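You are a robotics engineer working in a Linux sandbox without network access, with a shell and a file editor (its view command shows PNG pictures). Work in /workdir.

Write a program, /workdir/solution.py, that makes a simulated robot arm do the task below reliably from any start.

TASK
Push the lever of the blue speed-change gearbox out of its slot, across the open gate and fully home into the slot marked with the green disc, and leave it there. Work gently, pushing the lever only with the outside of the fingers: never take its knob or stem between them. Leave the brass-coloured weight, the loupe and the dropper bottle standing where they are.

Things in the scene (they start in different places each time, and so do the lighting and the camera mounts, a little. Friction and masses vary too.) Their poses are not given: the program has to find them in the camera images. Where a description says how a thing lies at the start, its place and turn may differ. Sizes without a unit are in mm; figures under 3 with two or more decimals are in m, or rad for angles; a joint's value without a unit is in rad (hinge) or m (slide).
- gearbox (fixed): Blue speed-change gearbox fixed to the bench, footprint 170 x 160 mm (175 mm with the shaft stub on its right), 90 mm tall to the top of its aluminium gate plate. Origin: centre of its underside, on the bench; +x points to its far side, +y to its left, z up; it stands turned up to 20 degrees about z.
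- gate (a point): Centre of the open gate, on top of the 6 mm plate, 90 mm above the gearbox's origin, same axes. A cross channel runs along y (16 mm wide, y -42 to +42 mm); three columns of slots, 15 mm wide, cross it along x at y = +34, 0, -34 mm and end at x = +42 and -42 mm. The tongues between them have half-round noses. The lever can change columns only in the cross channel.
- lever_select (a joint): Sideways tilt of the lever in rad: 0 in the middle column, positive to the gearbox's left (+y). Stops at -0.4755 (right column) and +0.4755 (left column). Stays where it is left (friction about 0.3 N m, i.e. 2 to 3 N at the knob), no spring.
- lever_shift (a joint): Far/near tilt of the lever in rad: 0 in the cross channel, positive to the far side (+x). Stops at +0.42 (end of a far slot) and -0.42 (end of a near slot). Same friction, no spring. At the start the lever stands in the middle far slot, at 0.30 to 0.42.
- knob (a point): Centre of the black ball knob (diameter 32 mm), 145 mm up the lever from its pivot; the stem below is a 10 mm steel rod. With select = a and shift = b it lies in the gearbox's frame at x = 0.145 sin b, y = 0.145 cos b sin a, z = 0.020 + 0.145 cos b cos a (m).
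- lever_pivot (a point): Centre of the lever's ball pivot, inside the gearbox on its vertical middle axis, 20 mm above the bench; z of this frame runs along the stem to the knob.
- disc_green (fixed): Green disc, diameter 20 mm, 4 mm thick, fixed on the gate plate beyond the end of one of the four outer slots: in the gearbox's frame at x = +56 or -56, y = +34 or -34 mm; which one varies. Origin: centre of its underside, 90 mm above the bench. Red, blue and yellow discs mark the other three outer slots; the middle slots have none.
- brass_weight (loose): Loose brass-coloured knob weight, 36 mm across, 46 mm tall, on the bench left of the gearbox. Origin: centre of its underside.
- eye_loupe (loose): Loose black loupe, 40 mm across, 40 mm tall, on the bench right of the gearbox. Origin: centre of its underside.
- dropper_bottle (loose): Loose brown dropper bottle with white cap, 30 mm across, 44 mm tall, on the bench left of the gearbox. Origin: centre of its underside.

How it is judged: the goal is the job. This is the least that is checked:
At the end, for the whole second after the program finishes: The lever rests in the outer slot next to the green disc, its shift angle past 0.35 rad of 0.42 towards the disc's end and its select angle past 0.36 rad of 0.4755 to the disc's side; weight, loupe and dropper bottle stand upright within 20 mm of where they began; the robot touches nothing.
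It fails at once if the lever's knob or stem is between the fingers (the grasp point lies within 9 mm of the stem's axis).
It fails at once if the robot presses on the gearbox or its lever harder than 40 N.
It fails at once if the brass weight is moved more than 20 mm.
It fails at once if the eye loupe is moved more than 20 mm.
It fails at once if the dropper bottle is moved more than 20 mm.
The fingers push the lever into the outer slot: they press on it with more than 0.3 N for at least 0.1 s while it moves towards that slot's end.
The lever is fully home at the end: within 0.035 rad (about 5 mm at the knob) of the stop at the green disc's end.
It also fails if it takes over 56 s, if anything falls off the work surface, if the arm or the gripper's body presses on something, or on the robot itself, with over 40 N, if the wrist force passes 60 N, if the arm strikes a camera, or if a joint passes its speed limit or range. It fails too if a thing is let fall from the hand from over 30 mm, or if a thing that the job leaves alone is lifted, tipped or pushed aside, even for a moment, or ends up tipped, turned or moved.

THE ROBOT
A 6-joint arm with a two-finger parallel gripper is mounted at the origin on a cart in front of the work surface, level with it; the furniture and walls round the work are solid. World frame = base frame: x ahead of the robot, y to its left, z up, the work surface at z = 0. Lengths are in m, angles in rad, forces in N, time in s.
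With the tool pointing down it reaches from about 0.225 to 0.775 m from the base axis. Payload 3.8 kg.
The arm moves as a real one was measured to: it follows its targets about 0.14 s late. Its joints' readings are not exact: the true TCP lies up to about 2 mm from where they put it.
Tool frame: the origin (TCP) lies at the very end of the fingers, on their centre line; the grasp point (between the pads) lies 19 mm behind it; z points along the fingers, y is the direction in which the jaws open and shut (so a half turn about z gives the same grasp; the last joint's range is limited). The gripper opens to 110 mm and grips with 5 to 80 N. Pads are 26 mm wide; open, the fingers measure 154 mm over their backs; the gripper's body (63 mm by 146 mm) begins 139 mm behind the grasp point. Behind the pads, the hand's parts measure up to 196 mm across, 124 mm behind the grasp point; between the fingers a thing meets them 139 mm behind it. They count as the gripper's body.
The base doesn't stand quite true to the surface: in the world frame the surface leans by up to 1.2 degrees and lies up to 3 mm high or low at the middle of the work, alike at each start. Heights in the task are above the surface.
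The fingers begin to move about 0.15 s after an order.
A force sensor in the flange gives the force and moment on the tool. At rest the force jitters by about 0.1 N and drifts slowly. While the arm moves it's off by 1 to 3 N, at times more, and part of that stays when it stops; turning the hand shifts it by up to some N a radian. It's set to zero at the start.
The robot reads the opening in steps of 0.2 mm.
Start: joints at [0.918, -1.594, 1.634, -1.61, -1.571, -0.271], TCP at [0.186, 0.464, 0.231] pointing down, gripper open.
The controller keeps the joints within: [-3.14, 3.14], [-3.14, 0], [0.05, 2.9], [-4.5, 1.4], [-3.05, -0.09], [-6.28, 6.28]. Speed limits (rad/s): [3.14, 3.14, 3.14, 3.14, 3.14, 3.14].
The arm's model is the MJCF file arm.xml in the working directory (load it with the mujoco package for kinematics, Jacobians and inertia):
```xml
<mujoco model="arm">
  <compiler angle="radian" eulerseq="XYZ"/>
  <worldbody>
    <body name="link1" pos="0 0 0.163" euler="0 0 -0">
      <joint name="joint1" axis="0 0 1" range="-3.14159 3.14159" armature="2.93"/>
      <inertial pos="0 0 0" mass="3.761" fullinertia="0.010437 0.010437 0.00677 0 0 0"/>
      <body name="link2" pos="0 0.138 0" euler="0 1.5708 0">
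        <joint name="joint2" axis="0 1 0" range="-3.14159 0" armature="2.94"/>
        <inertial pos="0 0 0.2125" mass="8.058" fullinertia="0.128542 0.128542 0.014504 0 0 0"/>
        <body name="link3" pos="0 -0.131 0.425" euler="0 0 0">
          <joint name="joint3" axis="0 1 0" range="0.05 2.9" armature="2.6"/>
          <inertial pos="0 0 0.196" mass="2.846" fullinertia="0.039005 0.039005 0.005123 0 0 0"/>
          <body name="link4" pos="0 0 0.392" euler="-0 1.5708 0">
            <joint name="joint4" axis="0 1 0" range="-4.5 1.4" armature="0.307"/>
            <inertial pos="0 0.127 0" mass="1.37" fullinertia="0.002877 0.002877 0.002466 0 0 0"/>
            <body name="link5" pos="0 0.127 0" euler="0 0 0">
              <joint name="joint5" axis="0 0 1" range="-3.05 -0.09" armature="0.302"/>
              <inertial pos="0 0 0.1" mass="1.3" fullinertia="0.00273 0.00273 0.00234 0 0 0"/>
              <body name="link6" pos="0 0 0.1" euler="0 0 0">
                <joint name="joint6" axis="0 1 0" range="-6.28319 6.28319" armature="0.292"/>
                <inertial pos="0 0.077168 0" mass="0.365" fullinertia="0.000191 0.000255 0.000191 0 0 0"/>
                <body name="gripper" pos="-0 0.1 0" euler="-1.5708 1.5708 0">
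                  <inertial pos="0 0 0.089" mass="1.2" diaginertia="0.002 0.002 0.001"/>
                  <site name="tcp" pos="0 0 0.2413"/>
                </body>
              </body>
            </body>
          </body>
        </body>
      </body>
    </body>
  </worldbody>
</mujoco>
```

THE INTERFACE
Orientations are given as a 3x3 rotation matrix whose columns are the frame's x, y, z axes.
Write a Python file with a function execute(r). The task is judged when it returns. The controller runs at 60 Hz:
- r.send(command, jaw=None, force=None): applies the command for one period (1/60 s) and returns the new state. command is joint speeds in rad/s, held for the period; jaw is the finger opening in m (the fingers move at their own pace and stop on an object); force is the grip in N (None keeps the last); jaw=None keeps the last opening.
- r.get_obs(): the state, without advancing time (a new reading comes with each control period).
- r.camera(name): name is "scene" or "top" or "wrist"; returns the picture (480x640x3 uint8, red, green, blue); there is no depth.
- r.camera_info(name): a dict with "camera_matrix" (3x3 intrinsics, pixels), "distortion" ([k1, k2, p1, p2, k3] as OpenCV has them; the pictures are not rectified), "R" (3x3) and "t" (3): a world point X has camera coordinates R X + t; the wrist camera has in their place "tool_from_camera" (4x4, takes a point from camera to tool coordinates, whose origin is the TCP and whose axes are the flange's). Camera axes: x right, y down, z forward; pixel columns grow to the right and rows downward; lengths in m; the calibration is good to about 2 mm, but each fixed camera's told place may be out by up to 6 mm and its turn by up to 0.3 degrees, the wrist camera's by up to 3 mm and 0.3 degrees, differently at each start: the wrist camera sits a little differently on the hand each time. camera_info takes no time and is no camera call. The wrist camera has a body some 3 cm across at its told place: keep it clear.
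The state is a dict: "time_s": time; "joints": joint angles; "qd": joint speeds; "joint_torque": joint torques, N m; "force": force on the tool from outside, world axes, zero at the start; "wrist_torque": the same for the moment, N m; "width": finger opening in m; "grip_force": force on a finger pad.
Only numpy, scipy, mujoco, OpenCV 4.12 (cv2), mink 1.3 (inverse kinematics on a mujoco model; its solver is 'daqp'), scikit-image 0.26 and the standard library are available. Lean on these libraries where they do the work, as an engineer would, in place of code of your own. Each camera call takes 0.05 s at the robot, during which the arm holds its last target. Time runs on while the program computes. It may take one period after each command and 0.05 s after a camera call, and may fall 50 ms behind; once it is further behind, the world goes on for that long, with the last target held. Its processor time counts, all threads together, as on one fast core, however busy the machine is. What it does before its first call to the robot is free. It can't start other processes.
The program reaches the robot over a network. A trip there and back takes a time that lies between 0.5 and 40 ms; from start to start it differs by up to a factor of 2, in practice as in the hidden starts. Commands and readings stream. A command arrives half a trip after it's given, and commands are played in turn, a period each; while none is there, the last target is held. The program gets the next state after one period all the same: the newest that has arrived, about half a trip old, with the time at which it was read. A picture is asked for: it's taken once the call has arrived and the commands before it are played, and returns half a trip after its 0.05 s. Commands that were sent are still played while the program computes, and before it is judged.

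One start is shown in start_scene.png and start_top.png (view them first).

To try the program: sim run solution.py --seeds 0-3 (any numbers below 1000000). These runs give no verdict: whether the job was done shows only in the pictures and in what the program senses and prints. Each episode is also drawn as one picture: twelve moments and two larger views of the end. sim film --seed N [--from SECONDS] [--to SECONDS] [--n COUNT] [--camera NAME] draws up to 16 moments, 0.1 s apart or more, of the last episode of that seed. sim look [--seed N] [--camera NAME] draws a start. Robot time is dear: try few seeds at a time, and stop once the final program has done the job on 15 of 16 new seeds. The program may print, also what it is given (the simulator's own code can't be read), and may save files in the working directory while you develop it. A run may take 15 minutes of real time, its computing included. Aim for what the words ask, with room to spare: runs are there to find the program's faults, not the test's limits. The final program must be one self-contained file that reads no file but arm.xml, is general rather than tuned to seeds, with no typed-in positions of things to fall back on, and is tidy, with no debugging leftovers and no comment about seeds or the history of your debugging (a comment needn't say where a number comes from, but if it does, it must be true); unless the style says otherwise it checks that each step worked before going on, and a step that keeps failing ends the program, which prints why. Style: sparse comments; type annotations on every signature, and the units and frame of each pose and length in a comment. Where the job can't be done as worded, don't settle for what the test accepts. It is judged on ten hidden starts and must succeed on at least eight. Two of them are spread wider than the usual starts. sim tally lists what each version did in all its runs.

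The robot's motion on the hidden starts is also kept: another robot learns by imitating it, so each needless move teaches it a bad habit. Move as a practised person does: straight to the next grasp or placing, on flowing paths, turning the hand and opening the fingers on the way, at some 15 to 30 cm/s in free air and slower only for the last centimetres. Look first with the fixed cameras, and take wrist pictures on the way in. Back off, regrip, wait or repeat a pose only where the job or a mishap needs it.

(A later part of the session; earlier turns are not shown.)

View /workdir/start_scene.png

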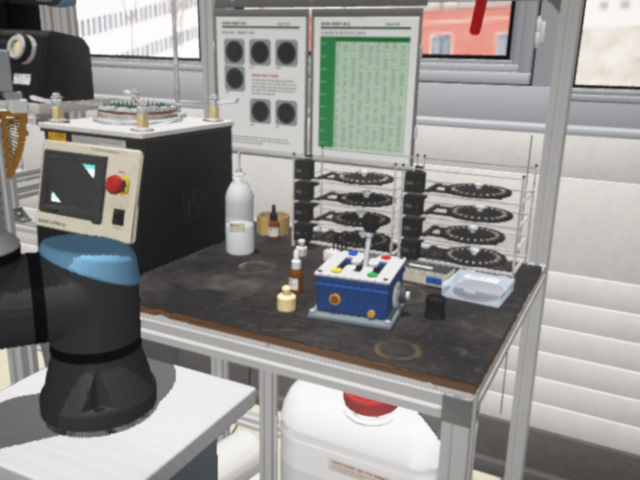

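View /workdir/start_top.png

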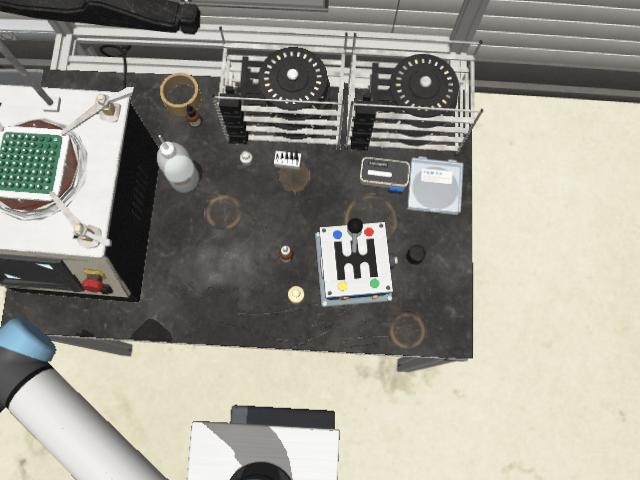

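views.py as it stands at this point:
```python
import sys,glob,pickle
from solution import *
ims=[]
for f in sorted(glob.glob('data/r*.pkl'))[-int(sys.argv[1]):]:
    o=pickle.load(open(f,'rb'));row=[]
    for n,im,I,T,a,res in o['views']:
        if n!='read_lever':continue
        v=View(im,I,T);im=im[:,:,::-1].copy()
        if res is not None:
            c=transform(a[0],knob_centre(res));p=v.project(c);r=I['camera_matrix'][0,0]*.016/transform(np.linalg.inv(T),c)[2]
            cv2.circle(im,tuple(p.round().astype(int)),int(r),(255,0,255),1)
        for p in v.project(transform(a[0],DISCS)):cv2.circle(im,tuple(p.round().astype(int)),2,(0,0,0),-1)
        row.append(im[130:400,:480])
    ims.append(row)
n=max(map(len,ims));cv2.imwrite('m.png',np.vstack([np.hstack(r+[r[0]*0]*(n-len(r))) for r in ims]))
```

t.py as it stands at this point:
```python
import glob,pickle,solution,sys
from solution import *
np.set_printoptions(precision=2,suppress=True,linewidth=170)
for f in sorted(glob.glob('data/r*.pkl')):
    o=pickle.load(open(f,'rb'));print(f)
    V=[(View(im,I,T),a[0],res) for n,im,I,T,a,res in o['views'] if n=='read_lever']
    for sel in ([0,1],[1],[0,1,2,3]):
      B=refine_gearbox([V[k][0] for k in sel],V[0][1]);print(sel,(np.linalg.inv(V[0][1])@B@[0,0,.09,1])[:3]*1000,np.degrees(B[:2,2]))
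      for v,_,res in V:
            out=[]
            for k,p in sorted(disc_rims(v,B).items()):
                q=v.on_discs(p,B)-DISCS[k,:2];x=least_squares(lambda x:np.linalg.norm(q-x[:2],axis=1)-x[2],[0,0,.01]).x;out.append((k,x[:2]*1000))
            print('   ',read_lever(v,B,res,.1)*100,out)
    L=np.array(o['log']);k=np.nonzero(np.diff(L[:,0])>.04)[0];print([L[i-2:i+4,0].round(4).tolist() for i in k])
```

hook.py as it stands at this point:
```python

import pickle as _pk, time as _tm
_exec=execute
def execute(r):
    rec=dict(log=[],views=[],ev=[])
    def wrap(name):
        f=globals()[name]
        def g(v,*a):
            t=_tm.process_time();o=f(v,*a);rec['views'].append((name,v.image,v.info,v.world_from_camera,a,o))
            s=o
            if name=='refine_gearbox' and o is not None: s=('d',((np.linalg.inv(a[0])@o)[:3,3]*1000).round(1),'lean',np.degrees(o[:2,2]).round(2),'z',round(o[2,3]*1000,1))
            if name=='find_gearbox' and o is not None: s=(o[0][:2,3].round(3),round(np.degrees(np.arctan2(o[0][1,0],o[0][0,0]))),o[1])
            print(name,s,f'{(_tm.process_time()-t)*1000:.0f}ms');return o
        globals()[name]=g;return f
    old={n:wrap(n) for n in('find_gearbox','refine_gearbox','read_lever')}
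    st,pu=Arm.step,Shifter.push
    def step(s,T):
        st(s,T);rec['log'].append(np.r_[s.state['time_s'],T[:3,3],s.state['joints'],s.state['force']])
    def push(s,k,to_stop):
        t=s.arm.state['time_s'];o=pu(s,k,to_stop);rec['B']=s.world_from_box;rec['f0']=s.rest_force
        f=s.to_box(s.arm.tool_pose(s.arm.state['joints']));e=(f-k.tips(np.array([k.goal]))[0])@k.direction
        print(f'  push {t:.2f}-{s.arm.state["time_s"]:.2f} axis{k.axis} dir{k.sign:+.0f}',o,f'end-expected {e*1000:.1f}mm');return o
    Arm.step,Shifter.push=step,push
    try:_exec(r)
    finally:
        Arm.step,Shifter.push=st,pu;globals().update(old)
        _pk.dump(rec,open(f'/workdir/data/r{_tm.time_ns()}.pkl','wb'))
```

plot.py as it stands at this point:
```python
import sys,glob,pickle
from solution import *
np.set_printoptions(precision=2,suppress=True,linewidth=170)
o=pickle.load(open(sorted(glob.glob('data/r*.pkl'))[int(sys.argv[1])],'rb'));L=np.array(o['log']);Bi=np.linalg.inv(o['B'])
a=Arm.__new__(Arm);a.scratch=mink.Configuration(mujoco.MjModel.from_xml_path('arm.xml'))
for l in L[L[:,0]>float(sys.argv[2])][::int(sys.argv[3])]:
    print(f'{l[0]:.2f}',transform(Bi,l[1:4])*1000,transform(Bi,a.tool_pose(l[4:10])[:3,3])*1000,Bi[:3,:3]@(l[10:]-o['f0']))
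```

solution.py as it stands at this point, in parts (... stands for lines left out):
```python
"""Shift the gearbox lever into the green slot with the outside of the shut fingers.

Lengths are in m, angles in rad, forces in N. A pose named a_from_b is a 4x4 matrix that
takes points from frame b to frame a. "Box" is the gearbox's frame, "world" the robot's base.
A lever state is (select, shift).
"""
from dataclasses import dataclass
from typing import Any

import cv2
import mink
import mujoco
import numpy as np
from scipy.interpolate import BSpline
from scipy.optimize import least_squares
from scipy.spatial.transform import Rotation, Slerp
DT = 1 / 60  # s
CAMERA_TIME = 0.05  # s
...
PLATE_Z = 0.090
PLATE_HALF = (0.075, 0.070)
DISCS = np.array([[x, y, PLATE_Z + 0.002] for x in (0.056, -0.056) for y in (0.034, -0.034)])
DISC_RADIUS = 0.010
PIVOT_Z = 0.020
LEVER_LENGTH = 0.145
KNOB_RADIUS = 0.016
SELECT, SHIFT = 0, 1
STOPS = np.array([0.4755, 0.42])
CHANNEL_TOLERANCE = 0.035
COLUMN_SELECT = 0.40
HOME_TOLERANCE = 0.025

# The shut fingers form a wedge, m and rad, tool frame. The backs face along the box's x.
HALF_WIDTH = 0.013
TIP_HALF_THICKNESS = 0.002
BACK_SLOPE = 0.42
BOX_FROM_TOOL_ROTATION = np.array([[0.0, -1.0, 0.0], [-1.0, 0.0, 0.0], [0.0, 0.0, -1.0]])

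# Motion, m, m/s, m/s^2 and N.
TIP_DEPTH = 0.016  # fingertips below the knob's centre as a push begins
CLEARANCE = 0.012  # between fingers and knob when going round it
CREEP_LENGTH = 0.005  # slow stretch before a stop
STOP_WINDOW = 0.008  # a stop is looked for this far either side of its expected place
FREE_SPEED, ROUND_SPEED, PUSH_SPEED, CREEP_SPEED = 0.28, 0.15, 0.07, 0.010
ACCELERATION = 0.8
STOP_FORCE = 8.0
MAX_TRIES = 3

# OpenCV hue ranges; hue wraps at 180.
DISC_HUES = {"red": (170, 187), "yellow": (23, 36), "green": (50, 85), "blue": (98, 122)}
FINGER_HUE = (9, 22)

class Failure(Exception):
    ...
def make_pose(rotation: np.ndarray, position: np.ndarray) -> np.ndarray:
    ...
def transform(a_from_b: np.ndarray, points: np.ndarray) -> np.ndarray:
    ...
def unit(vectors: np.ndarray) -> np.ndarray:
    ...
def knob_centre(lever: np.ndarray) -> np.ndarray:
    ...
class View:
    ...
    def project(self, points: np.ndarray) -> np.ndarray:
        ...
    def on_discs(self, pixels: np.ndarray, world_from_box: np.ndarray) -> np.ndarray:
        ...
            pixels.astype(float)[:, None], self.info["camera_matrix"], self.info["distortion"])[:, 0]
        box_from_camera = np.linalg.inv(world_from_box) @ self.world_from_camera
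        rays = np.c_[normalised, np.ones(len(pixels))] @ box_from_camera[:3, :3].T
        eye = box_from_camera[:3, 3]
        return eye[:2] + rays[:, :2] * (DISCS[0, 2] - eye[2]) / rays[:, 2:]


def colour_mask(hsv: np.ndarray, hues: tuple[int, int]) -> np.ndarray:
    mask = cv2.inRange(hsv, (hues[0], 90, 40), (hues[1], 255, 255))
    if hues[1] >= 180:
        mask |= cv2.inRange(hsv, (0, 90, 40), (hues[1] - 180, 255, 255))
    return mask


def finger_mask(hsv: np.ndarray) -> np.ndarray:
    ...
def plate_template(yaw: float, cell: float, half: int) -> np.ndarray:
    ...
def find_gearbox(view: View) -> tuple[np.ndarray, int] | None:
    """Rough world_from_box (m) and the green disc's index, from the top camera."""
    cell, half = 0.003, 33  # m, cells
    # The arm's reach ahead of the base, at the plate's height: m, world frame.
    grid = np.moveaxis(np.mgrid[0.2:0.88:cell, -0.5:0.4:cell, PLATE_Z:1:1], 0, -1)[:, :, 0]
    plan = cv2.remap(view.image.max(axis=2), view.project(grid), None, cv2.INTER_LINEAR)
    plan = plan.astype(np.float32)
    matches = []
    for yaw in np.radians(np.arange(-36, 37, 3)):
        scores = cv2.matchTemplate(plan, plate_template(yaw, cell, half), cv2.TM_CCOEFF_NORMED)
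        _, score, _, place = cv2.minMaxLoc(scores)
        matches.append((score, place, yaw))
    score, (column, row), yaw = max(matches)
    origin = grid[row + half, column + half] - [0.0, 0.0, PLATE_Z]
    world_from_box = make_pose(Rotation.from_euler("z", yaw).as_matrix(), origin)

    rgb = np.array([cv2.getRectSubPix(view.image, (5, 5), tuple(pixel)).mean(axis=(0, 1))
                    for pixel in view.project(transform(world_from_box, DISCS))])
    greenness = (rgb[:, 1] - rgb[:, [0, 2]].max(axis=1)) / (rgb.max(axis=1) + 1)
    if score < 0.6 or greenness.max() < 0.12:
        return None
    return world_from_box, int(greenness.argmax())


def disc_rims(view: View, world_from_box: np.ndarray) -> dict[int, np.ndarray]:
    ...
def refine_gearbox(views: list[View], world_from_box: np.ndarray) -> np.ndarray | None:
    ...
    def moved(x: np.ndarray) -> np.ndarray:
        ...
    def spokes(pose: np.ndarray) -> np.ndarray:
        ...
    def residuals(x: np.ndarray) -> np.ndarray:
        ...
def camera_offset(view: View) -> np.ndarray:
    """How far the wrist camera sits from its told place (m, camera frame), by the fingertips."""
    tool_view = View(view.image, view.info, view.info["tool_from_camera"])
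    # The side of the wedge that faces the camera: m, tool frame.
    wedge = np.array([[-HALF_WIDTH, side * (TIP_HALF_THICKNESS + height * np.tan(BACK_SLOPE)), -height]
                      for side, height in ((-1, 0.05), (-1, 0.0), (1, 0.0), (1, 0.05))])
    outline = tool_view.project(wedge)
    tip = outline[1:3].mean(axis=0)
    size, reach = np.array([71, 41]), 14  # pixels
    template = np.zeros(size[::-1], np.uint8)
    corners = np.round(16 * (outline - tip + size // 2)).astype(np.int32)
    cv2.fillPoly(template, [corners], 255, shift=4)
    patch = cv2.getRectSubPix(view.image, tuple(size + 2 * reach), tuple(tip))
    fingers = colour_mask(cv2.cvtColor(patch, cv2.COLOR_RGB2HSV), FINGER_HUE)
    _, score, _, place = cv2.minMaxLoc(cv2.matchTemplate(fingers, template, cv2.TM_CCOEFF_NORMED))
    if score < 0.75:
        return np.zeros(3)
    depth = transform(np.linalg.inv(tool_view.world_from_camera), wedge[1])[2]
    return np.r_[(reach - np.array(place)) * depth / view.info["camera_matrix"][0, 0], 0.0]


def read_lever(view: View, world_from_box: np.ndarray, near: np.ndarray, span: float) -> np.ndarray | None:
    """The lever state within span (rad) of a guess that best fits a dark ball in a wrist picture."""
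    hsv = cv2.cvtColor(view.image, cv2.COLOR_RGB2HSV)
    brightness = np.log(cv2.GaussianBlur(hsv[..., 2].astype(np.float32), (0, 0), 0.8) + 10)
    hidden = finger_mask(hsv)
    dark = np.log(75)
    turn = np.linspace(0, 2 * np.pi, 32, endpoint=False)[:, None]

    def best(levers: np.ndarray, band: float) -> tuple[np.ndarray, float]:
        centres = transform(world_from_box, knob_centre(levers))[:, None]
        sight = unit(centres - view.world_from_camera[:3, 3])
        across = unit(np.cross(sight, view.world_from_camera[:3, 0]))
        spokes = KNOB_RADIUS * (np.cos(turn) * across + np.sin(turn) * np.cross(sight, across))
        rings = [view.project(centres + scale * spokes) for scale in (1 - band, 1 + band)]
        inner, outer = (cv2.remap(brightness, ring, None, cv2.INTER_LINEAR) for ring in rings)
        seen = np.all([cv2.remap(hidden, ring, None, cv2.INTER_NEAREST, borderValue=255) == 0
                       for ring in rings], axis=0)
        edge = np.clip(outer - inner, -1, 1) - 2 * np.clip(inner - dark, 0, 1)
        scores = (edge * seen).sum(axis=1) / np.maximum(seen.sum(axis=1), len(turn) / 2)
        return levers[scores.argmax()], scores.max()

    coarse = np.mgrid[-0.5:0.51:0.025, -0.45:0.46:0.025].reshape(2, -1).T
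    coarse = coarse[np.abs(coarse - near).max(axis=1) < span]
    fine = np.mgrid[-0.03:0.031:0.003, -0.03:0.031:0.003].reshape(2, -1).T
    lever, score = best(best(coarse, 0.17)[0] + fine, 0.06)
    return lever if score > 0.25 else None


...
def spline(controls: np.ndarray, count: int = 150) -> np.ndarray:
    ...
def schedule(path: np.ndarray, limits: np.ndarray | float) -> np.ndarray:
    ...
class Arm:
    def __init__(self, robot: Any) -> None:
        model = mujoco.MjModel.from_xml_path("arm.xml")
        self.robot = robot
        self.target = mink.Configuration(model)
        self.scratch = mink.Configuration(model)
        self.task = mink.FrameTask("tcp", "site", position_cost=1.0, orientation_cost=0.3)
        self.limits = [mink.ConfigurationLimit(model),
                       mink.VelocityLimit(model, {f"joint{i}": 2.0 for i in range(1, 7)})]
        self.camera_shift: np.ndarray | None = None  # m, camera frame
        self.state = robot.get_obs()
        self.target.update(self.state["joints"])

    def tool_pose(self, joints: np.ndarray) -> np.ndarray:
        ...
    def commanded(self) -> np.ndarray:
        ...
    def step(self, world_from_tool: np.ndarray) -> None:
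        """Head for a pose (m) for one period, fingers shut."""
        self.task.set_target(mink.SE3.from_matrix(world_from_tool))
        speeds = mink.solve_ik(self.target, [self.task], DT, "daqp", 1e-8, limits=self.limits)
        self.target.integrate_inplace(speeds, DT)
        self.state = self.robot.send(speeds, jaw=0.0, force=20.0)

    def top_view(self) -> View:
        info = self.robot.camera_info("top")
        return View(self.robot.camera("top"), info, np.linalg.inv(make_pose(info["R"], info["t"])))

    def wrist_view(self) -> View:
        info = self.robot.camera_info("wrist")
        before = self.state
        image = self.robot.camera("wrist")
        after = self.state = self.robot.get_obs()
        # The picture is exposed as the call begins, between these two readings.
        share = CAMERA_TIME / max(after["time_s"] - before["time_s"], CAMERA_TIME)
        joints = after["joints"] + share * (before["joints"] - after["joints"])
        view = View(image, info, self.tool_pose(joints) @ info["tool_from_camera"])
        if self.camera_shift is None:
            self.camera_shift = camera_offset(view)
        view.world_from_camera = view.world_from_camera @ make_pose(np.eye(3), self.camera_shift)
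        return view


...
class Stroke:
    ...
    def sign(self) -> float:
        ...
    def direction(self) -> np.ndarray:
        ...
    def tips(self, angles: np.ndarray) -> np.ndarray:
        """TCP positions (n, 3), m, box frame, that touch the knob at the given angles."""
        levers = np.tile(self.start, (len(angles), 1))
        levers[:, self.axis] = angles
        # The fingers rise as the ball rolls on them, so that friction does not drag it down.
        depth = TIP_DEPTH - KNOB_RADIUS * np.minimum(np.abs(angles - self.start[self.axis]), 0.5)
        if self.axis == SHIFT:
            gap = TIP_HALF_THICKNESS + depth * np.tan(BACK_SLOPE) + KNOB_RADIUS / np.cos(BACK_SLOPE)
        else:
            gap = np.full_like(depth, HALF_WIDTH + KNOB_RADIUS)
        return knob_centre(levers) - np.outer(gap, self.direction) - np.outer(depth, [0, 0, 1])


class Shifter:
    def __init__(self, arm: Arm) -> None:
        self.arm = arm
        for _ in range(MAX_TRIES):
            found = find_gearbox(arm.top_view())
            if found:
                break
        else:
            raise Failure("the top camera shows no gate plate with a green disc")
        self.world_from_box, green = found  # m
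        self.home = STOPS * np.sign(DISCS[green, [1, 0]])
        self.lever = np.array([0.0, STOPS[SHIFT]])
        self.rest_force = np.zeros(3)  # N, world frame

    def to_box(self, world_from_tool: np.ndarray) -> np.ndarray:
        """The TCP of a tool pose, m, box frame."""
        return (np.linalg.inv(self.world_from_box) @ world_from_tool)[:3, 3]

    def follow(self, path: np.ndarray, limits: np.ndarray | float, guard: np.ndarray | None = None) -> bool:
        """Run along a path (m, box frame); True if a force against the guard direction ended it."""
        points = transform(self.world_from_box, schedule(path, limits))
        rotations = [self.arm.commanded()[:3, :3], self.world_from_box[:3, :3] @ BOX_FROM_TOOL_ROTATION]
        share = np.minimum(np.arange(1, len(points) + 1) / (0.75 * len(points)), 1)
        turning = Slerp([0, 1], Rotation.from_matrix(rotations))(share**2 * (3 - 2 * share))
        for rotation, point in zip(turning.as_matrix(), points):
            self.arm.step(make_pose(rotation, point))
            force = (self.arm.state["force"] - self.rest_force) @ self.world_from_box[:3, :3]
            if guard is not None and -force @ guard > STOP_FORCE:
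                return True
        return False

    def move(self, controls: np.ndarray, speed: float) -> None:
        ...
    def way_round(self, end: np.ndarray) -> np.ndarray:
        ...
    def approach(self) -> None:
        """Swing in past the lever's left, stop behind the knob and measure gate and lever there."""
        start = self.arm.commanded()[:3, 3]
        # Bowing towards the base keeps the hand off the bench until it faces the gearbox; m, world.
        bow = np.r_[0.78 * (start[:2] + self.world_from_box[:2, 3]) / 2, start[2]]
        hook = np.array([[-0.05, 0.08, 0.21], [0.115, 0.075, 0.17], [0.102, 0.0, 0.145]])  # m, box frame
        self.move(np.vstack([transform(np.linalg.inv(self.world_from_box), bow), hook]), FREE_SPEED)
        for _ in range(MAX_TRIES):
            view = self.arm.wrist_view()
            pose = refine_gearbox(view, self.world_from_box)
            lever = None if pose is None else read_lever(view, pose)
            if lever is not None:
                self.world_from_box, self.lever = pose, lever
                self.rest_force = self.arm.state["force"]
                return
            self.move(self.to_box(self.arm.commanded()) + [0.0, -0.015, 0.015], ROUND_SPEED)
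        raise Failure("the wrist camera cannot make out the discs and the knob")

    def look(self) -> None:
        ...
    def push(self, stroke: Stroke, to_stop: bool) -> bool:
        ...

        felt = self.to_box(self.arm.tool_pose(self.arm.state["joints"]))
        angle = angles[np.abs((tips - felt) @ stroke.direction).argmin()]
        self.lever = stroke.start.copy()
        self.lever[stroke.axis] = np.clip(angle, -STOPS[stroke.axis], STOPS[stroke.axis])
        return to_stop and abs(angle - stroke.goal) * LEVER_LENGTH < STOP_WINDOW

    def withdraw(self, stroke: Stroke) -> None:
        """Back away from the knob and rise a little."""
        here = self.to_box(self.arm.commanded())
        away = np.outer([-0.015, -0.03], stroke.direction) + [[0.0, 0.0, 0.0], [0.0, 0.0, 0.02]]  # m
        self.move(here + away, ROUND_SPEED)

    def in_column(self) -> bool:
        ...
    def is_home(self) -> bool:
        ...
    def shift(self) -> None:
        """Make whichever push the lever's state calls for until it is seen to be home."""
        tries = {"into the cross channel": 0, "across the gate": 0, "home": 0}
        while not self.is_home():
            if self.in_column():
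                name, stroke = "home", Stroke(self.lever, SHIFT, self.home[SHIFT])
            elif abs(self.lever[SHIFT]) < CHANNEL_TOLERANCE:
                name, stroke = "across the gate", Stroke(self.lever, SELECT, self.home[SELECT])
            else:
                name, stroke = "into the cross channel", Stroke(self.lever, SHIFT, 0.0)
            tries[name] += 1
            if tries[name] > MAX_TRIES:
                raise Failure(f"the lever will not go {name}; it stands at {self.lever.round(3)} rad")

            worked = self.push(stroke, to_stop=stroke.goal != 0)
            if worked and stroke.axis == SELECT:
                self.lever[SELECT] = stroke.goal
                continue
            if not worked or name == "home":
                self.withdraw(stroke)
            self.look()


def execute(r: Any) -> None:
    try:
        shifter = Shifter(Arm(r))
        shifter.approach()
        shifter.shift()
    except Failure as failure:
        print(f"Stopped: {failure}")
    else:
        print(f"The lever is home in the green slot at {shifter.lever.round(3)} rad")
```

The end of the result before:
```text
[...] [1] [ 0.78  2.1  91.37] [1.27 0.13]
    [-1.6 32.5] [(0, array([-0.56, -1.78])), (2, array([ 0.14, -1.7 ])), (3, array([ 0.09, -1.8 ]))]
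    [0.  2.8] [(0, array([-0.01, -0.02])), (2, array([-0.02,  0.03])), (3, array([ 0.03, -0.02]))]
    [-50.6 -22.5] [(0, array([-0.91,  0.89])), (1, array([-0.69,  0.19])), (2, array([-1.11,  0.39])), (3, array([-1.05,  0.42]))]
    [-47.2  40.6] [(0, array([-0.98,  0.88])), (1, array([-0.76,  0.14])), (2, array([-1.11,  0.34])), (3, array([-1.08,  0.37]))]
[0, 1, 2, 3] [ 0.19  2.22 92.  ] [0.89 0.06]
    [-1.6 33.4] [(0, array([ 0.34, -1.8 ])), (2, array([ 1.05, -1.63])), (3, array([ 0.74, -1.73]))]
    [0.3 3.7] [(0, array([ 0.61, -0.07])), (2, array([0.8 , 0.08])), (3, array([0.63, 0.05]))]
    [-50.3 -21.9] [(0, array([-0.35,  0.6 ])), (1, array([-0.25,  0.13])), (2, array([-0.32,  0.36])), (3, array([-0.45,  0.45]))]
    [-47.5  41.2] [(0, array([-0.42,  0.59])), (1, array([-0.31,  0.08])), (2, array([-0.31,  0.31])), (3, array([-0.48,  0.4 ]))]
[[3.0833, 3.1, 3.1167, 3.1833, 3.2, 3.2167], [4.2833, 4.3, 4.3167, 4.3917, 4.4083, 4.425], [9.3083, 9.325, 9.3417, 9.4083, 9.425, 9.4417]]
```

```bash
cd /workdir; cat > ed3.py <<'E'
s=open('solution.py').read()
def rep(a,b):
    global s
    assert s.count(a)==1,a
    s=s.replace(a,b)
rep("from dataclasses","from collections import deque\nfrom dataclasses")
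rep("HOME_TOLERANCE = 0.025","HOME_TOLERANCE = 0.028\nNEARBY, ANYWHERE = 0.1, 1.0  # how far from its expected state the lever is looked for")
rep('''CREEP_LENGTH = 0.005  # slow stretch before a stop
STOP_WINDOW = 0.008  # a stop is looked for this far either side of its expected place
''','''CREEP_LENGTH = 0.004  # a stop is felt for from this far before its expected place ...
OVERTRAVEL = 0.013  # ... to this far beyond it
''')
rep("0.07, 0.010","0.07, 0.018")
rep("STOP_FORCE = 8.0","STOP_FORCE, JAM_FORCE = 7.5, 11.0")
i=s.index("    def best(levers");j=s.index("        centres = transform(world_from_box, knob")
s=s[:i]+"    def rate(levers: np.ndarray, band: float) -> np.ndarray:\n"+s[j:]
rep('''        scores = (edge * seen).sum(axis=1) / np.maximum(seen.sum(axis=1), len(turn) / 2)
        return levers[scores.argmax()], scores.max()
''','''        return (edge * seen).sum(axis=1) / np.maximum(seen.sum(axis=1), len(turn) / 2)
''')
i=s.index("    fine = np.mgrid");j=s.index("\n\n# ------",i)
s=s[:i]+'''    likely = coarse[np.argsort(rate(coarse, 0.17))[-12:]]
    fine = (likely[:, None] + np.mgrid[-0.016:0.017:0.004, -0.016:0.017:0.004].reshape(2, -1).T).reshape(-1, 2)
    scores = rate(fine, 0.06)
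    return fine[scores.argmax()] if scores.max() > 0.4 else None
'''+s[j:]
rep('''        self.target.update(self.state["joints"])
''','''        self.forces = deque([self.state["force"]], maxlen=20)  # N, world frame
        self.target.update(self.state["joints"])
''')
rep('''jaw=0.0, force=20.0)
''','''jaw=0.0, force=20.0)
        self.forces.append(self.state["force"])

    def force(self, periods: int) -> np.ndarray:
        """Mean force on the tool over the last periods, N, world frame."""
        return np.mean(list(self.forces)[-periods:], axis=0)
''')
rep('''    def wrist_view(self) -> View:
''','''    def wrist_view(self) -> tuple[View, np.ndarray]:
        """A wrist picture and the world_from_tool (m) at which it was taken."""
''')
rep('''        view = View(image, info, self.tool_pose(joints) @ info["tool_from_camera"])
''','''        world_from_tool = self.tool_pose(joints)
        view = View(image, info, world_from_tool @ info["tool_from_camera"])
''')
rep("        return view\n","        return view, world_from_tool\n")
rep('''        self.rest_force = np.zeros(3)  # N, world frame
''','''        self.rest_force = np.zeros(3)  # N, world frame
        self.views: deque[View] = deque(maxlen=2)
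''')
i=s.index("    def follow(");j=s.index("        points = transform(self.world_from_box, schedule")
s=s[:i]+'''    def follow(self, path: np.ndarray, limits: np.ndarray | float,
               halt: Callable[[], bool] | None = None) -> bool:
        """Run along a path (m, box frame) within speed limits (m/s); True if halt cut it short."""
'''+s[j:]
rep('''            force = (self.arm.state["force"] - self.rest_force) @ self.world_from_box[:3, :3]
            if guard is not None and -force @ guard > STOP_FORCE:
''','''            if halt and halt():
''')
rep("from typing import Any","from typing import Any, Callable")
i=s.index("        for _ in range(MAX_TRIES):\n            view = self.arm.wrist_view()");j=s.index("    def withdraw")
s=s[:i]+'''        self.rest_force = self.arm.force(20)
        for _ in range(MAX_TRIES):
            if self.measure(NEARBY * 1.5):
                return
            self.move(self.to_box(self.arm.commanded()) + [0.0, -0.015, 0.015], ROUND_SPEED)
        raise Failure("the wrist camera cannot make out the discs and the knob")

    def measure(self, span: float, pushing: bool = False) -> bool:
        """Update gearbox and lever, the latter within span (rad), from a wrist picture."""
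        view, world_from_tool = self.arm.wrist_view()
        pose = refine_gearbox([*self.views, view], self.world_from_box)
        if pose is not None:
            self.world_from_box = pose
            self.views.append(view)
        lever = read_lever(view, self.world_from_box, self.lever, span) if self.views else None
        if lever is None:
            return False
        if pushing:
            # The arm trails its target, so the last of the push is still to come.
            lever[SHIFT] += (self.to_box(self.arm.commanded()) - self.to_box(world_from_tool))[0] / LEVER_LENGTH
        self.lever = lever
        return True

    def search(self) -> None:
        """Find the lever wherever it is; if the fingers hide the knob, look from its right."""
        for attempt in range(MAX_TRIES):
            if self.measure(ANYWHERE):
                return
            aside = [0.0, -0.055 - 0.015 * attempt, 0.0]  # m, box frame
            self.move(self.way_round(knob_centre(self.lever) + aside), ROUND_SPEED)
        raise Failure("the wrist camera cannot find the knob")

    def push(self, stroke: Stroke, to_stop: bool) -> bool:
        """Go round the knob and push it; True if it ran freely and met its stop where one is due."""
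        beyond = stroke.sign * OVERTRAVEL / LEVER_LENGTH if to_stop else 0.0
        angles = np.linspace(stroke.start[stroke.axis], stroke.goal + beyond, 80)
        tips = stroke.tips(angles)
        near_stop = to_stop & (stroke.sign * (stroke.goal - angles) * LEVER_LENGTH < CREEP_LENGTH)
        lead_in = spline(np.vstack([self.to_box(self.arm.commanded()), self.way_round(tips[0])]))[:-1]
        limits = np.r_[np.full(len(lead_in), ROUND_SPEED), np.where(near_stop, CREEP_SPEED, PUSH_SPEED)]

        def progress() -> int:
            tip = self.to_box(self.arm.tool_pose(self.arm.state["joints"]))
            return int(np.abs((tips - tip) @ stroke.direction).argmin())

        def resisted() -> bool:
            force = (self.rest_force - self.arm.force(3)) @ self.world_from_box[:3, :3] @ stroke.direction
            return force > (STOP_FORCE if near_stop[progress()] else JAM_FORCE)

        halted = self.follow(np.vstack([lead_in, tips]), limits, resisted)
        jammed = halted and not near_stop[progress()]
        self.lever = stroke.start.copy()
        self.lever[stroke.axis] = angles[progress()] if jammed else stroke.goal
        return not jammed and halted == to_stop

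'''+s[j:]
i=s.index("            worked = self.push(");j=s.index("\n\ndef execute")
s=s[:i]+'''            if not self.push(stroke, to_stop=stroke.goal != 0):
                self.withdraw(stroke)
                self.search()
            elif name == "home":
                self.withdraw(stroke)
                if not self.measure(NEARBY):
                    self.search()
            elif name == "into the cross channel" and not self.measure(NEARBY, pushing=True):
                self.search()
'''+s[j:]
open('solution.py','w').write(s)
h=open('hook.py').read()
h=h.replace("o=f(v,*a);rec","o=f(v,*a);v=v[-1] if isinstance(v,list) else v;rec").replace("print(name,s,","print(name,s.round(3) if isinstance(s,np.ndarray) else s,")
open('hook.py','w').write(h)
E
python ed3.py; cat solution.py hook.py > dev.py; sim run dev.py --seeds 2-5; python views.py 4
```

View /workdir/m.png

```text
seed 2: ran (10.59 s)
  peaks (forces smoothed over 0.04 s; joint_speed as a share of its limit): {'wrist_N': 9.62, 'joint_speed': 0.26}
  printed:
    find_gearbox (array([ 0.596, -0.029]), -15, 1) 29ms
    refine_gearbox ('d', array([-6.4, -6.6, -0.1]), 'lean', array([0.69, 0.61]), 'z', np.float64(-0.1)) 11ms
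    read_lever [-0.004  0.338] 5ms
      push 3.30-4.48 axis1 dir-1 True end-expected -5.9mm
    refine_gearbox ('d', array([1.5, 1.3, 1.7]), 'lean', array([0.09, 0.73]), 'z', np.float64(1.6)) 11ms
    read_lever [0.004 0.021] 7ms
      push 4.54-6.66 axis0 dir-1 True end-expected 1.1mm
      push 6.66-8.79 axis1 dir+1 True end-expected 2.3mm
    refine_gearbox ('d', array([-1. ,  1. , -0.1]), 'lean', array([0.41, 0.36]), 'z', np.float64(1.5)) 17ms
    read_lever [-0.475  0.412] 4ms
    The lever is home in the green slot at [-0.475  0.412] rad
seed 3: ran (10.55 s)
  peaks (forces smoothed over 0.04 s; joint_speed as a share of its limit): {'wrist_N': 10.02, 'joint_speed': 0.33}
  printed:
    find_gearbox (array([ 0.575, -0.026]), 3, 1) 30ms
    refine_gearbox ('d', array([-4.3,  0.9,  2.1]), 'lean', array([1.31, 1.11]), 'z', np.float64(2.1)) 11ms
    read_lever [-0.008  0.375] 4ms
      push 3.17-4.39 axis1 dir-1 True end-expected -5.8mm
    refine_gearbox ('d', array([1.7, 1.2, 1.6]), 'lean', array([0.62, 0.94]), 'z', np.float64(3.7)) 11ms
    read_lever [0.    0.029] 4ms
      push 4.44-6.59 axis0 dir-1 True end-expected 1.9mm
      push 6.59-8.74 axis1 dir+1 True end-expected 2.8mm
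    refine_gearbox ('d', array([-1.3,  0.9, -0.5]), 'lean', array([1.14, 0.67]), 'z', np.float64(3.2)) 18ms
    read_lever [-0.475  0.409] 4ms
    The lever is home in the green slot at [-0.475  0.409] rad
seed 4: ran (10.99 s)
  peaks (forces smoothed over 0.04 s; joint_speed as a share of its limit): {'wrist_N': 9.05, 'joint_speed': 0.27}
  printed:
    find_gearbox (array([ 0.584, -0.143]), -15, 0) 31ms
    refine_gearbox ('d', array([ 2. , -3. , -0.3]), 'lean', array([1.68, 0.3 ]), 'z', np.float64(-0.3)) 11ms
    read_lever [-0.004  0.308] 3ms
      push 3.56-4.62 axis1 dir-1 True end-expected -6.3mm
    refine_gearbox ('d', array([2. , 1.2, 2.2]), 'lean', array([0.84, 0.44]), 'z', np.float64(1.9)) 12ms
    read_lever [0.004 0.021] 8ms
      push 4.67-7.03 axis0 dir+1 True end-expected 5.8mm
      push 7.03-9.19 axis1 dir+1 True end-expected 2.0mm
    refine_gearbox ('d', array([ 0.7, -1. ,  0.2]), 'lean', array([0.6 , 1.21]), 'z', np.float64(2.0)) 20ms
    read_lever [0.484 0.429] 6ms
    The lever is home in the green slot at [0.484 0.429] rad
seed 5: ran (10.69 s)
  peaks (forces smoothed over 0.04 s; joint_speed as a share of its limit): {'wrist_N': 10.46, 'joint_speed': 0.28}
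  printed:
    find_gearbox (array([ 0.584, -0.041]), -9, 3) 27ms
    refine_gearbox ('d', array([0.7, 1.2, 1.8]), 'lean', array([0.39, 0.69]), 'z', np.float64(1.8)) 13ms
    read_lever [-0.004  0.379] 6ms
      push 3.27-4.47 axis1 dir-1 True end-expected -6.2mm
    refine_gearbox ('d', array([0.6, 0.8, 0.6]), 'lean', array([0.16, 0.61]), 'z', np.float64(2.4)) 12ms
    read_lever [0.004 0.029] 4ms
      push 4.53-6.69 axis0 dir-1 True end-expected 1.9mm
      push 6.69-8.89 axis1 dir-1 True end-expected 4.0mm
    refine_gearbox ('d', array([-0.9,  1.3, -0.2]), 'lean', array([0.53, 0.16]), 'z', np.float64(2.2)) 16ms
    read_lever [-0.475 -0.429] 8ms
    The lever is home in the green slot at [-0.475 -0.429] rad
seed 2 drawn, picture: /workdir/pics/film_8_2.png
seed 3 drawn, picture: /workdir/pics/film_8_3.png
seed 4 drawn, picture: /workdir/pics/film_8_4.png
seed 5 drawn, picture: /workdir/pics/film_8_5.png
4 run
```

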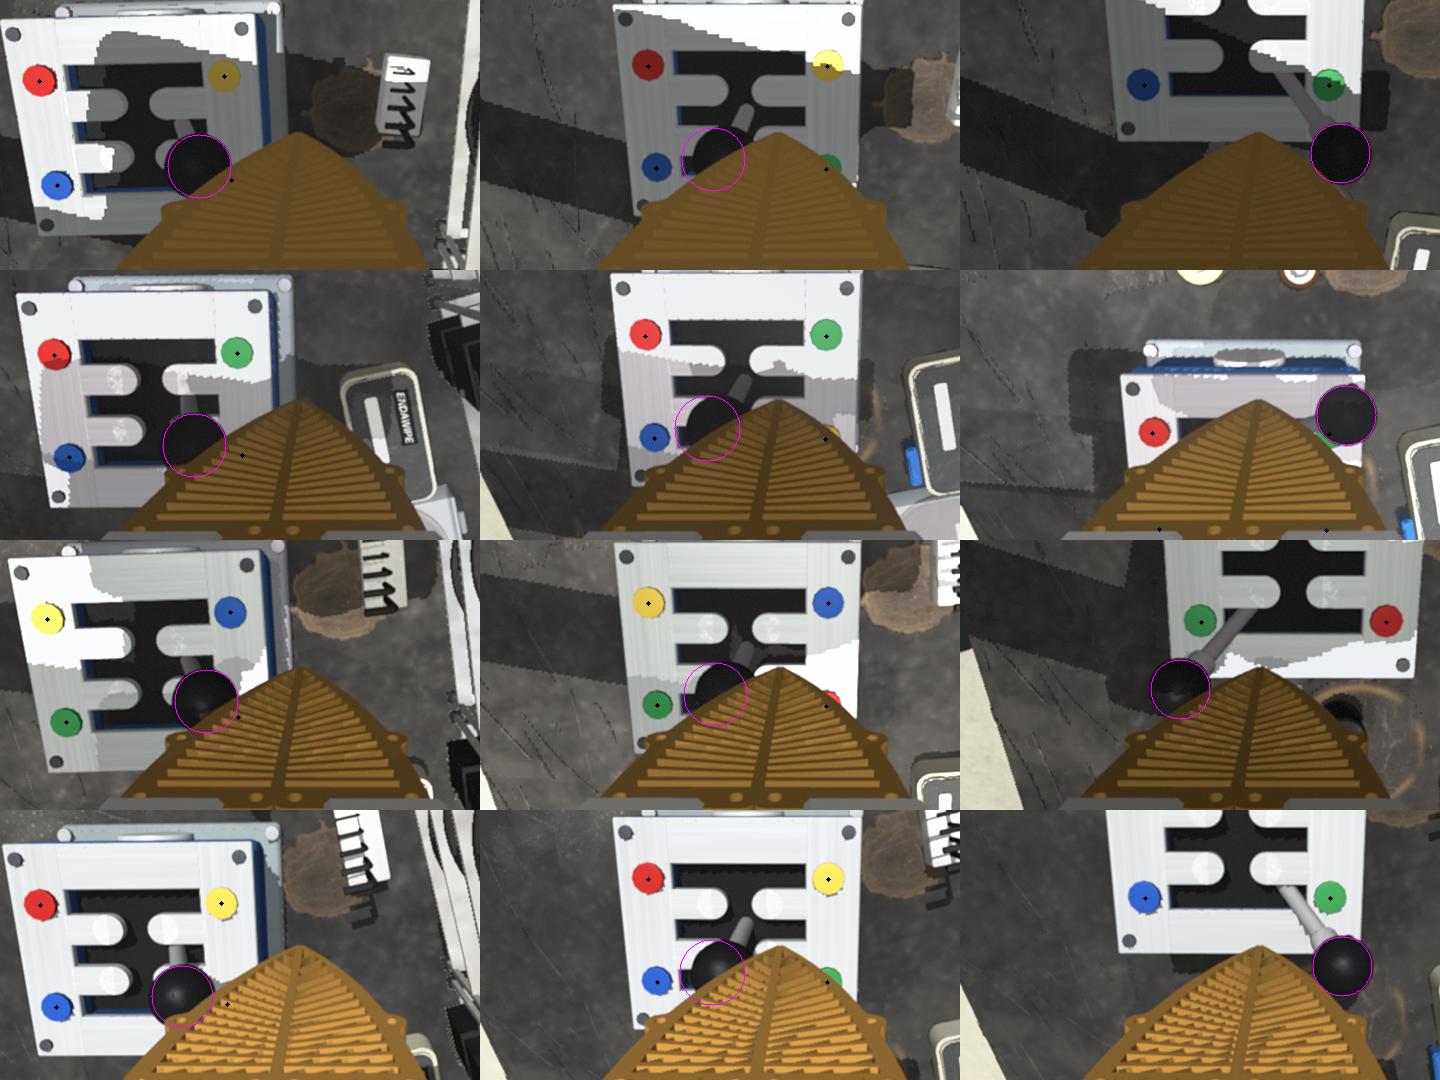

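```bash
cd /workdir; cat > t.py <<'E'
import glob,pickle,solution
from solution import *
SC={}
src=open('solution.py').read().replace("    if score < 0.75","    SC['tip']=score\n    if score < 0.75").replace("    return fine[scores","    SC['knob']=scores.max()\n    return fine[scores").replace("    if score < 0.6 ","    SC['top']=(score,greenness.max(),np.sort(greenness)[-2])\n    if score < 0.6 ");exec(src)
R=[pickle.load(open(f,'rb')) for f in sorted(glob.glob('data/r*.pkl'))[2:]]
for gain in ([1,1,1],[.6,.6,.6],[1.4,1.4,1.4],[1.12,1,.82],[.85,1,1.15]):
    ks=[];ts=[];tops=[];nd=[];err=[]
    for o in R:
        first=True
        for n,im,I,T,a,res in o['views']:
            v=View(np.clip(im*np.array(gain),0,255).astype('u1'),I,T)
            if n=='find_gearbox': q=find_gearbox(v);tops.append(SC['top']);assert q[1]==res[1]
            if n=='read_lever' and res is not None:
                l=read_lever(v,a[0],res,.1);ks.append(SC['knob'])
                if first: camera_offset(v);ts.append(SC['tip']);nd.append(len(disc_rims(v,a[0])));first=False
    tops=np.array(tops);print(gain,'knob',np.sort(ks)[:6].round(2),'tip',np.min(ts).round(2),'discs',nd,'top',tops[:,:2].min(0).round(2),tops[:,2].max().round(2))
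E
python t.py; python plot.py -1 2.6 5 | head -40
```

```text
[1, 1, 1] knob [0.51 0.55 0.6  0.67 0.71 0.73] tip 0.93 discs [3, 3, 3, 3] top [0.82 0.37] 0.0
[0.6, 0.6, 0.6] knob [0.49 0.51 0.6  0.63 0.65 0.69] tip 0.93 discs [3, 3, 3, 3] top [0.82 0.37] 0.0
[1.4, 1.4, 1.4] knob [0.52 0.57 0.61 0.68 0.69 0.76] tip 0.94 discs [3, 3, 3, 3] top [0.74 0.2 ] 0.0
[1.12, 1, 0.82] knob [0.5  0.56 0.62 0.68 0.69 0.75] tip 0.62 discs [2, 3, 3, 3] top [0.8  0.43] -0.02
[0.85, 1, 1.15] knob [-0.24  0.1   0.12  0.14  0.23  0.25] tip 0.05 discs [3, 3, 2, 3] top [0.8  0.28] 0.15
2.62 [ 46.86  75.5  182.91] [ 11.51  82.01 191.23] [-1.47  0.66  0.43]
2.70 [ 68.33  68.88 176.67] [ 33.96  78.03 186.27] [-1.45 -0.04  0.24]
2.78 [ 87.14  59.15 169.43] [ 55.79  72.42 180.47] [-1.21  1.55 -1.42]
2.87 [ 99.51  47.4  162.45] [ 75.64  64.29 173.67] [-0.95  1.09  0.22]
2.95 [106.53  33.35 155.54] [ 90.9   53.77 166.47] [-0.11  0.37  0.26]
3.03 [108.66  18.39 149.27] [100.97  41.   159.37] [0.54 0.6  0.55]
3.12 [108.05   8.02 145.36] [106.02  26.89 152.78] [ 0.15  0.53 -0.29]
3.20 [107.38   3.58 143.78] [107.49  14.87 147.86] [-0.94 -1.1  -0.09]
3.33 [106.7    2.14 143.23] [107.33   4.8  144.2 ] [-0.3  -0.45  0.15]
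3.42 [101.8    1.53 142.47] [106.73   2.87 143.42] [ 0.28  0.39 -0.07]
3.50 [ 91.5    0.25 140.89] [103.66   1.9  142.76] [ 0.68 -0.01  0.6 ]
3.58 [ 80.55  -1.11 139.21] [ 96.24   0.83 141.52] [0.62 0.14 0.79]
3.67 [ 74.8   -1.82 138.32] [ 86.59  -0.37 140.09] [-0.81 -1.05  0.32]
3.75 [ 70.23  -1.83 140.28] [ 78.98  -1.25 139.18] [-1.58  0.09  0.21]
3.83 [ 64.82  -1.83 142.46] [ 74.1   -1.44 140.44] [3.83 2.22 6.26]
3.92 [ 59.34  -1.82 144.46] [ 68.87  -1.54 142.39] [4.19 2.4  6.75]
4.00 [ 53.8   -1.82 146.27] [ 63.38  -1.57 144.29] [4.36 2.83 5.61]
4.08 [ 48.19  -1.81 147.88] [ 57.78  -1.57 146.05] [4.16 1.32 4.34]
4.17 [ 42.53  -1.81 149.3 ] [ 52.08  -1.58 147.59] [0.85 1.31 3.07]
4.25 [ 36.83  -1.8  150.51] [ 46.32  -1.58 148.94] [2.51 2.06 1.29]
4.33 [ 31.09  -1.79 151.53] [ 40.49  -1.65 150.05] [3.14 1.75 0.48]
4.42 [ 25.67  -1.79 152.29] [ 34.75  -1.73 151.14] [1.68 0.86 0.47]
4.56 [ 24.6   -1.8  152.45] [ 26.87  -1.73 152.34] [1.22 0.78 0.09]
4.64 [ 28.33  -1.5  152.42] [ 25.56  -1.73 152.59] [1.02 0.66 0.29]
4.72 [ 33.47   2.59 152.21] [ 27.18  -1.41 152.6 ] [-0.66 -0.32  0.34]
4.81 [ 34.77  11.65 151.73] [ 30.97   1.06 152.34] [-0.23 -0.09 -0.55]
4.89 [ 30.72  23.21 151.04] [ 33.38   7.48 151.99] [ 0.47 -1.76  0.13]
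4.97 [ 22.22  32.2  150.33] [ 31.84  17.11 151.28] [-0.18 -0.73 -1.18]
5.06 [ 10.9   37.05 149.65] [ 25.93  26.6  150.56] [-0.06 -0.04 -0.6 ]
5.14 [  1.78  36.5  149.18] [ 16.68  33.3  149.94] [-0.71  0.08 -0.05]
5.22 [ -2.18  31.92 148.99] [  7.35  35.59 149.5 ] [-1.14  0.93 -0.59]
5.31 [ -2.47  25.87 149.35] [  1.25  33.5  149.29] [-1.62  1.49 -1.  ]
5.39 [ -2.47  20.05 149.75] [ -1.27  28.97 149.39] [-0.82  3.66 -0.36]
5.47 [ -2.47  14.22 149.92] [ -1.9   23.6  149.76] [ 1.01  2.46 -0.01]
5.56 [ -2.47   8.39 149.85] [ -2.15  17.86 149.96] [-0.52  3.13  0.73]
5.64 [ -2.47   2.56 149.55] [ -2.24  12.05 149.98] [0.45 3.34 0.31]
5.72 [ -2.47  -3.25 149.  ] [ -2.28   6.23 149.77] [1.12 2.42 0.68]
5.81 [ -2.47  -9.03 148.21] [ -2.31   0.42 149.33] [ 0.36  2.77 -0.54]
5.89 [ -2.47 -14.77 147.18] [ -2.33  -5.36 148.66] [ 0.67  2.22 -0.12]
5.97 [ -2.47 -20.46 145.92] [ -2.37 -11.11 147.73] [-0.24  3.07 -0.66]
```

```bash
cd /workdir; cat > ed4.py <<'E'
s=open('solution.py').read()
def rep(a,b):
    global s
    assert s.count(a)==1,a
    s=s.replace(a,b)
rep('''def colour_mask(''','''def white_balance(image: np.ndarray) -> np.ndarray:
    """Scale the channels so that the typical pixel, which shows bench or plate, is grey."""
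    samples = image[::8, ::8].reshape(-1, 3) + 1.0
    gains = np.median(samples.mean(axis=1, keepdims=True) / samples, axis=0)
    return cv2.transform(image, np.diag(gains))


def colour_mask(''')
rep('''        return View(self.robot.camera("top"), info, np''','''        image = white_balance(self.robot.camera("top"))
        return View(image, info, np''')
rep('''image = self.robot.camera("wrist")''','''image = white_balance(self.robot.camera("wrist"))''')
rep("scores.max() > 0.4 ","scores.max() > 0.35 ")
rep("CREEP_LENGTH = 0.004 ","RUN_UP = 0.006  # along the knob's arc before touching it\nCREEP_LENGTH = 0.004 ")
rep("np.minimum(np.abs(angles - self.start[self.axis]), 0.5)","np.clip(self.sign * (angles - self.start[self.axis]), 0, 0.5)")
rep('''        beyond = stroke.sign * OVERTRAVEL / LEVER_LENGTH if to_stop else 0.0
        angles = np.linspace(stroke.start[stroke.axis], stroke.goal + beyond, 80)
''','''        before, beyond = stroke.sign * np.array([RUN_UP, OVERTRAVEL if to_stop else 0.0]) / LEVER_LENGTH
        angles = np.linspace(stroke.start[stroke.axis] - before, stroke.goal + beyond, 80)
''')
rep("STOP_FORCE, JAM_FORCE = 7.5, 11.0","STOP_FORCE, JAM_FORCE, ABORT_FORCE = 7.5, 11.0, 32.0")
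rep('''        self.forces.append(self.state["force"])
''','''        self.forces.append(self.state["force"])
        if np.linalg.norm(self.force(3)) > ABORT_FORCE:
            raise Failure("the hand has run into something")
''')
open('solution.py','w').write(s)
E
python ed4.py; sed -i "s/v=View(np.clip(im\*np.array(gain),0,255).astype('u1'),I,T)/v=View(white_balance(np.clip(im*np.array(gain),0,255).astype('u1')),I,T)/" t.py; python t.py
cat > inj.py <<'E'

_push=Shifter.push
_n=[0]
def _bad(s,k,to_stop):
    _n[0]+=1
    if _n[0]==1:
        k=Stroke(k.start,k.axis,-0.085)      # overshoot the channel
        o=_push(s,k,to_stop);s.lever[1]=-0.03;return o
    if k.axis==0 and _n[0]<=3:
        return _push(s,Stroke(k.start,0,k.goal*.45),True)   # stop not reached
    return _push(s,k,to_stop)
Shifter.push=_bad
E
cat solution.py inj.py hook.py > devinj.py; sim run devinj.py --seeds 6-7
```

```text
[1, 1, 1] knob [0.51 0.55 0.6  0.66 0.71 0.72] tip 0.93 discs [3, 3, 3, 3] top [0.82 0.33] 0.03
[0.6, 0.6, 0.6] knob [0.49 0.51 0.61 0.63 0.64 0.69] tip 0.93 discs [3, 3, 3, 3] top [0.82 0.33] 0.03
[1.4, 1.4, 1.4] knob [0.53 0.57 0.61 0.68 0.68 0.75] tip 0.93 discs [3, 3, 3, 3] top [0.74 0.2 ] 0.0
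[1.12, 1, 0.82] knob [0.51 0.55 0.6  0.66 0.71 0.72] tip 0.93 discs [3, 3, 3, 3] top [0.82 0.33] 0.09
[0.85, 1, 1.15] knob [0.51 0.55 0.6  0.66 0.71 0.72] tip 0.93 discs [3, 3, 3, 3] top [0.81 0.33] 0.02
seed 6: ran (14.18 s)
  peaks (forces smoothed over 0.04 s; joint_speed as a share of its limit): {'wrist_N': 11.53, 'joint_speed': 0.31}
  printed:
    find_gearbox (array([ 0.548, -0.017]), -3, 2) 32ms
    refine_gearbox ('d', array([-4.4,  0.1,  2.1]), 'lean', array([1.41, 0.96]), 'z', np.float64(2.1)) 12ms
    read_lever [-0.004  0.387] 4ms
      push 3.11-4.58 axis1 dir-1 True end-expected 6.4mm
    refine_gearbox ('d', array([1.4, 2. , 1.7]), 'lean', array([0.94, 0.73]), 'z', np.float64(3.8)) 18ms
    read_lever [ 0.004 -0.05 ] 4ms
      push 4.62-6.06 axis1 dir+1 True end-expected -5.5mm
    refine_gearbox ('d', array([-0. ,  0.6,  0.7]), 'lean', array([1.16, 0.94]), 'z', np.float64(4.4)) 29ms
    read_lever [ 0.008 -0.05 ] 7ms
      push 6.11-8.22 axis0 dir+1 False end-expected -24.9mm
    refine_gearbox ('d', array([0.9, 0.3, 0.5]), 'lean', array([0.43, 1.22]), 'z', np.float64(4.9)) 27ms
    read_lever [ 0.288 -0.012] 14ms
      push 8.73-10.17 axis0 dir+1 True end-expected 3.7mm
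      push 10.17-12.38 axis1 dir-1 True end-expected 2.9mm
    refine_gearbox ('d', array([-0.7,  0.5,  0.8]), 'lean', array([1.02, 1.07]), 'z', np.float64(5.7)) 20ms
    read_lever [ 0.479 -0.413] 4ms
    The lever is home in the green slot at [ 0.479 -0.413] rad
seed 7: ran (14.1 s)
  peaks (forces smoothed over 0.04 s; joint_speed as a share of its limit): {'wrist_N': 10.25, 'joint_speed': 0.3}
  printed:
    find_gearbox (array([ 0.503, -0.038]), -9, 2) 32ms
    refine_gearbox ('d', array([-2.7, -4.5,  1.9]), 'lean', array([0.58, 0.95]), 'z', np.float64(1.9)) 11ms
    read_lever [-0.004  0.367] 4ms
      push 3.08-4.51 axis1 dir-1 True end-expected 6.6mm
    refine_gearbox ('d', array([-0. ,  2. ,  0.5]), 'lean', array([0.74, 0.64]), 'z', np.float64(2.4)) 16ms
    read_lever [ 0.008 -0.054] 8ms
      push 4.56-5.99 axis1 dir+1 True end-expected -5.6mm
    refine_gearbox ('d', array([-0.1,  0.6,  0.7]), 'lean', array([1.06, 0.87]), 'z', np.float64(3.1)) 25ms
    read_lever [ 0.008 -0.041] 8ms
      push 6.04-8.16 axis0 dir+1 False end-expected -24.8mm
    refine_gearbox ('d', array([0.7, 0.1, 0.6]), 'lean', array([0.52, 1.29]), 'z', np.float64(3.7)) 20ms
    read_lever [ 0.283 -0.004] 8ms
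      push 8.67-10.10 axis0 dir+1 True end-expected 4.0mm
      push 10.10-12.30 axis1 dir-1 True end-expected 2.8mm
    refine_gearbox ('d', array([-0.8,  0.7,  0.9]), 'lean', array([1.1 , 1.01]), 'z', np.float64(4.6)) 21ms
    read_lever [ 0.479 -0.416] 8ms
    The lever is home in the green slot at [ 0.479 -0.416] rad
seed 6 drawn, picture: /workdir/pics/film_10_6.png
seed 7 drawn, picture: /workdir/pics/film_10_7.png
2 run
```

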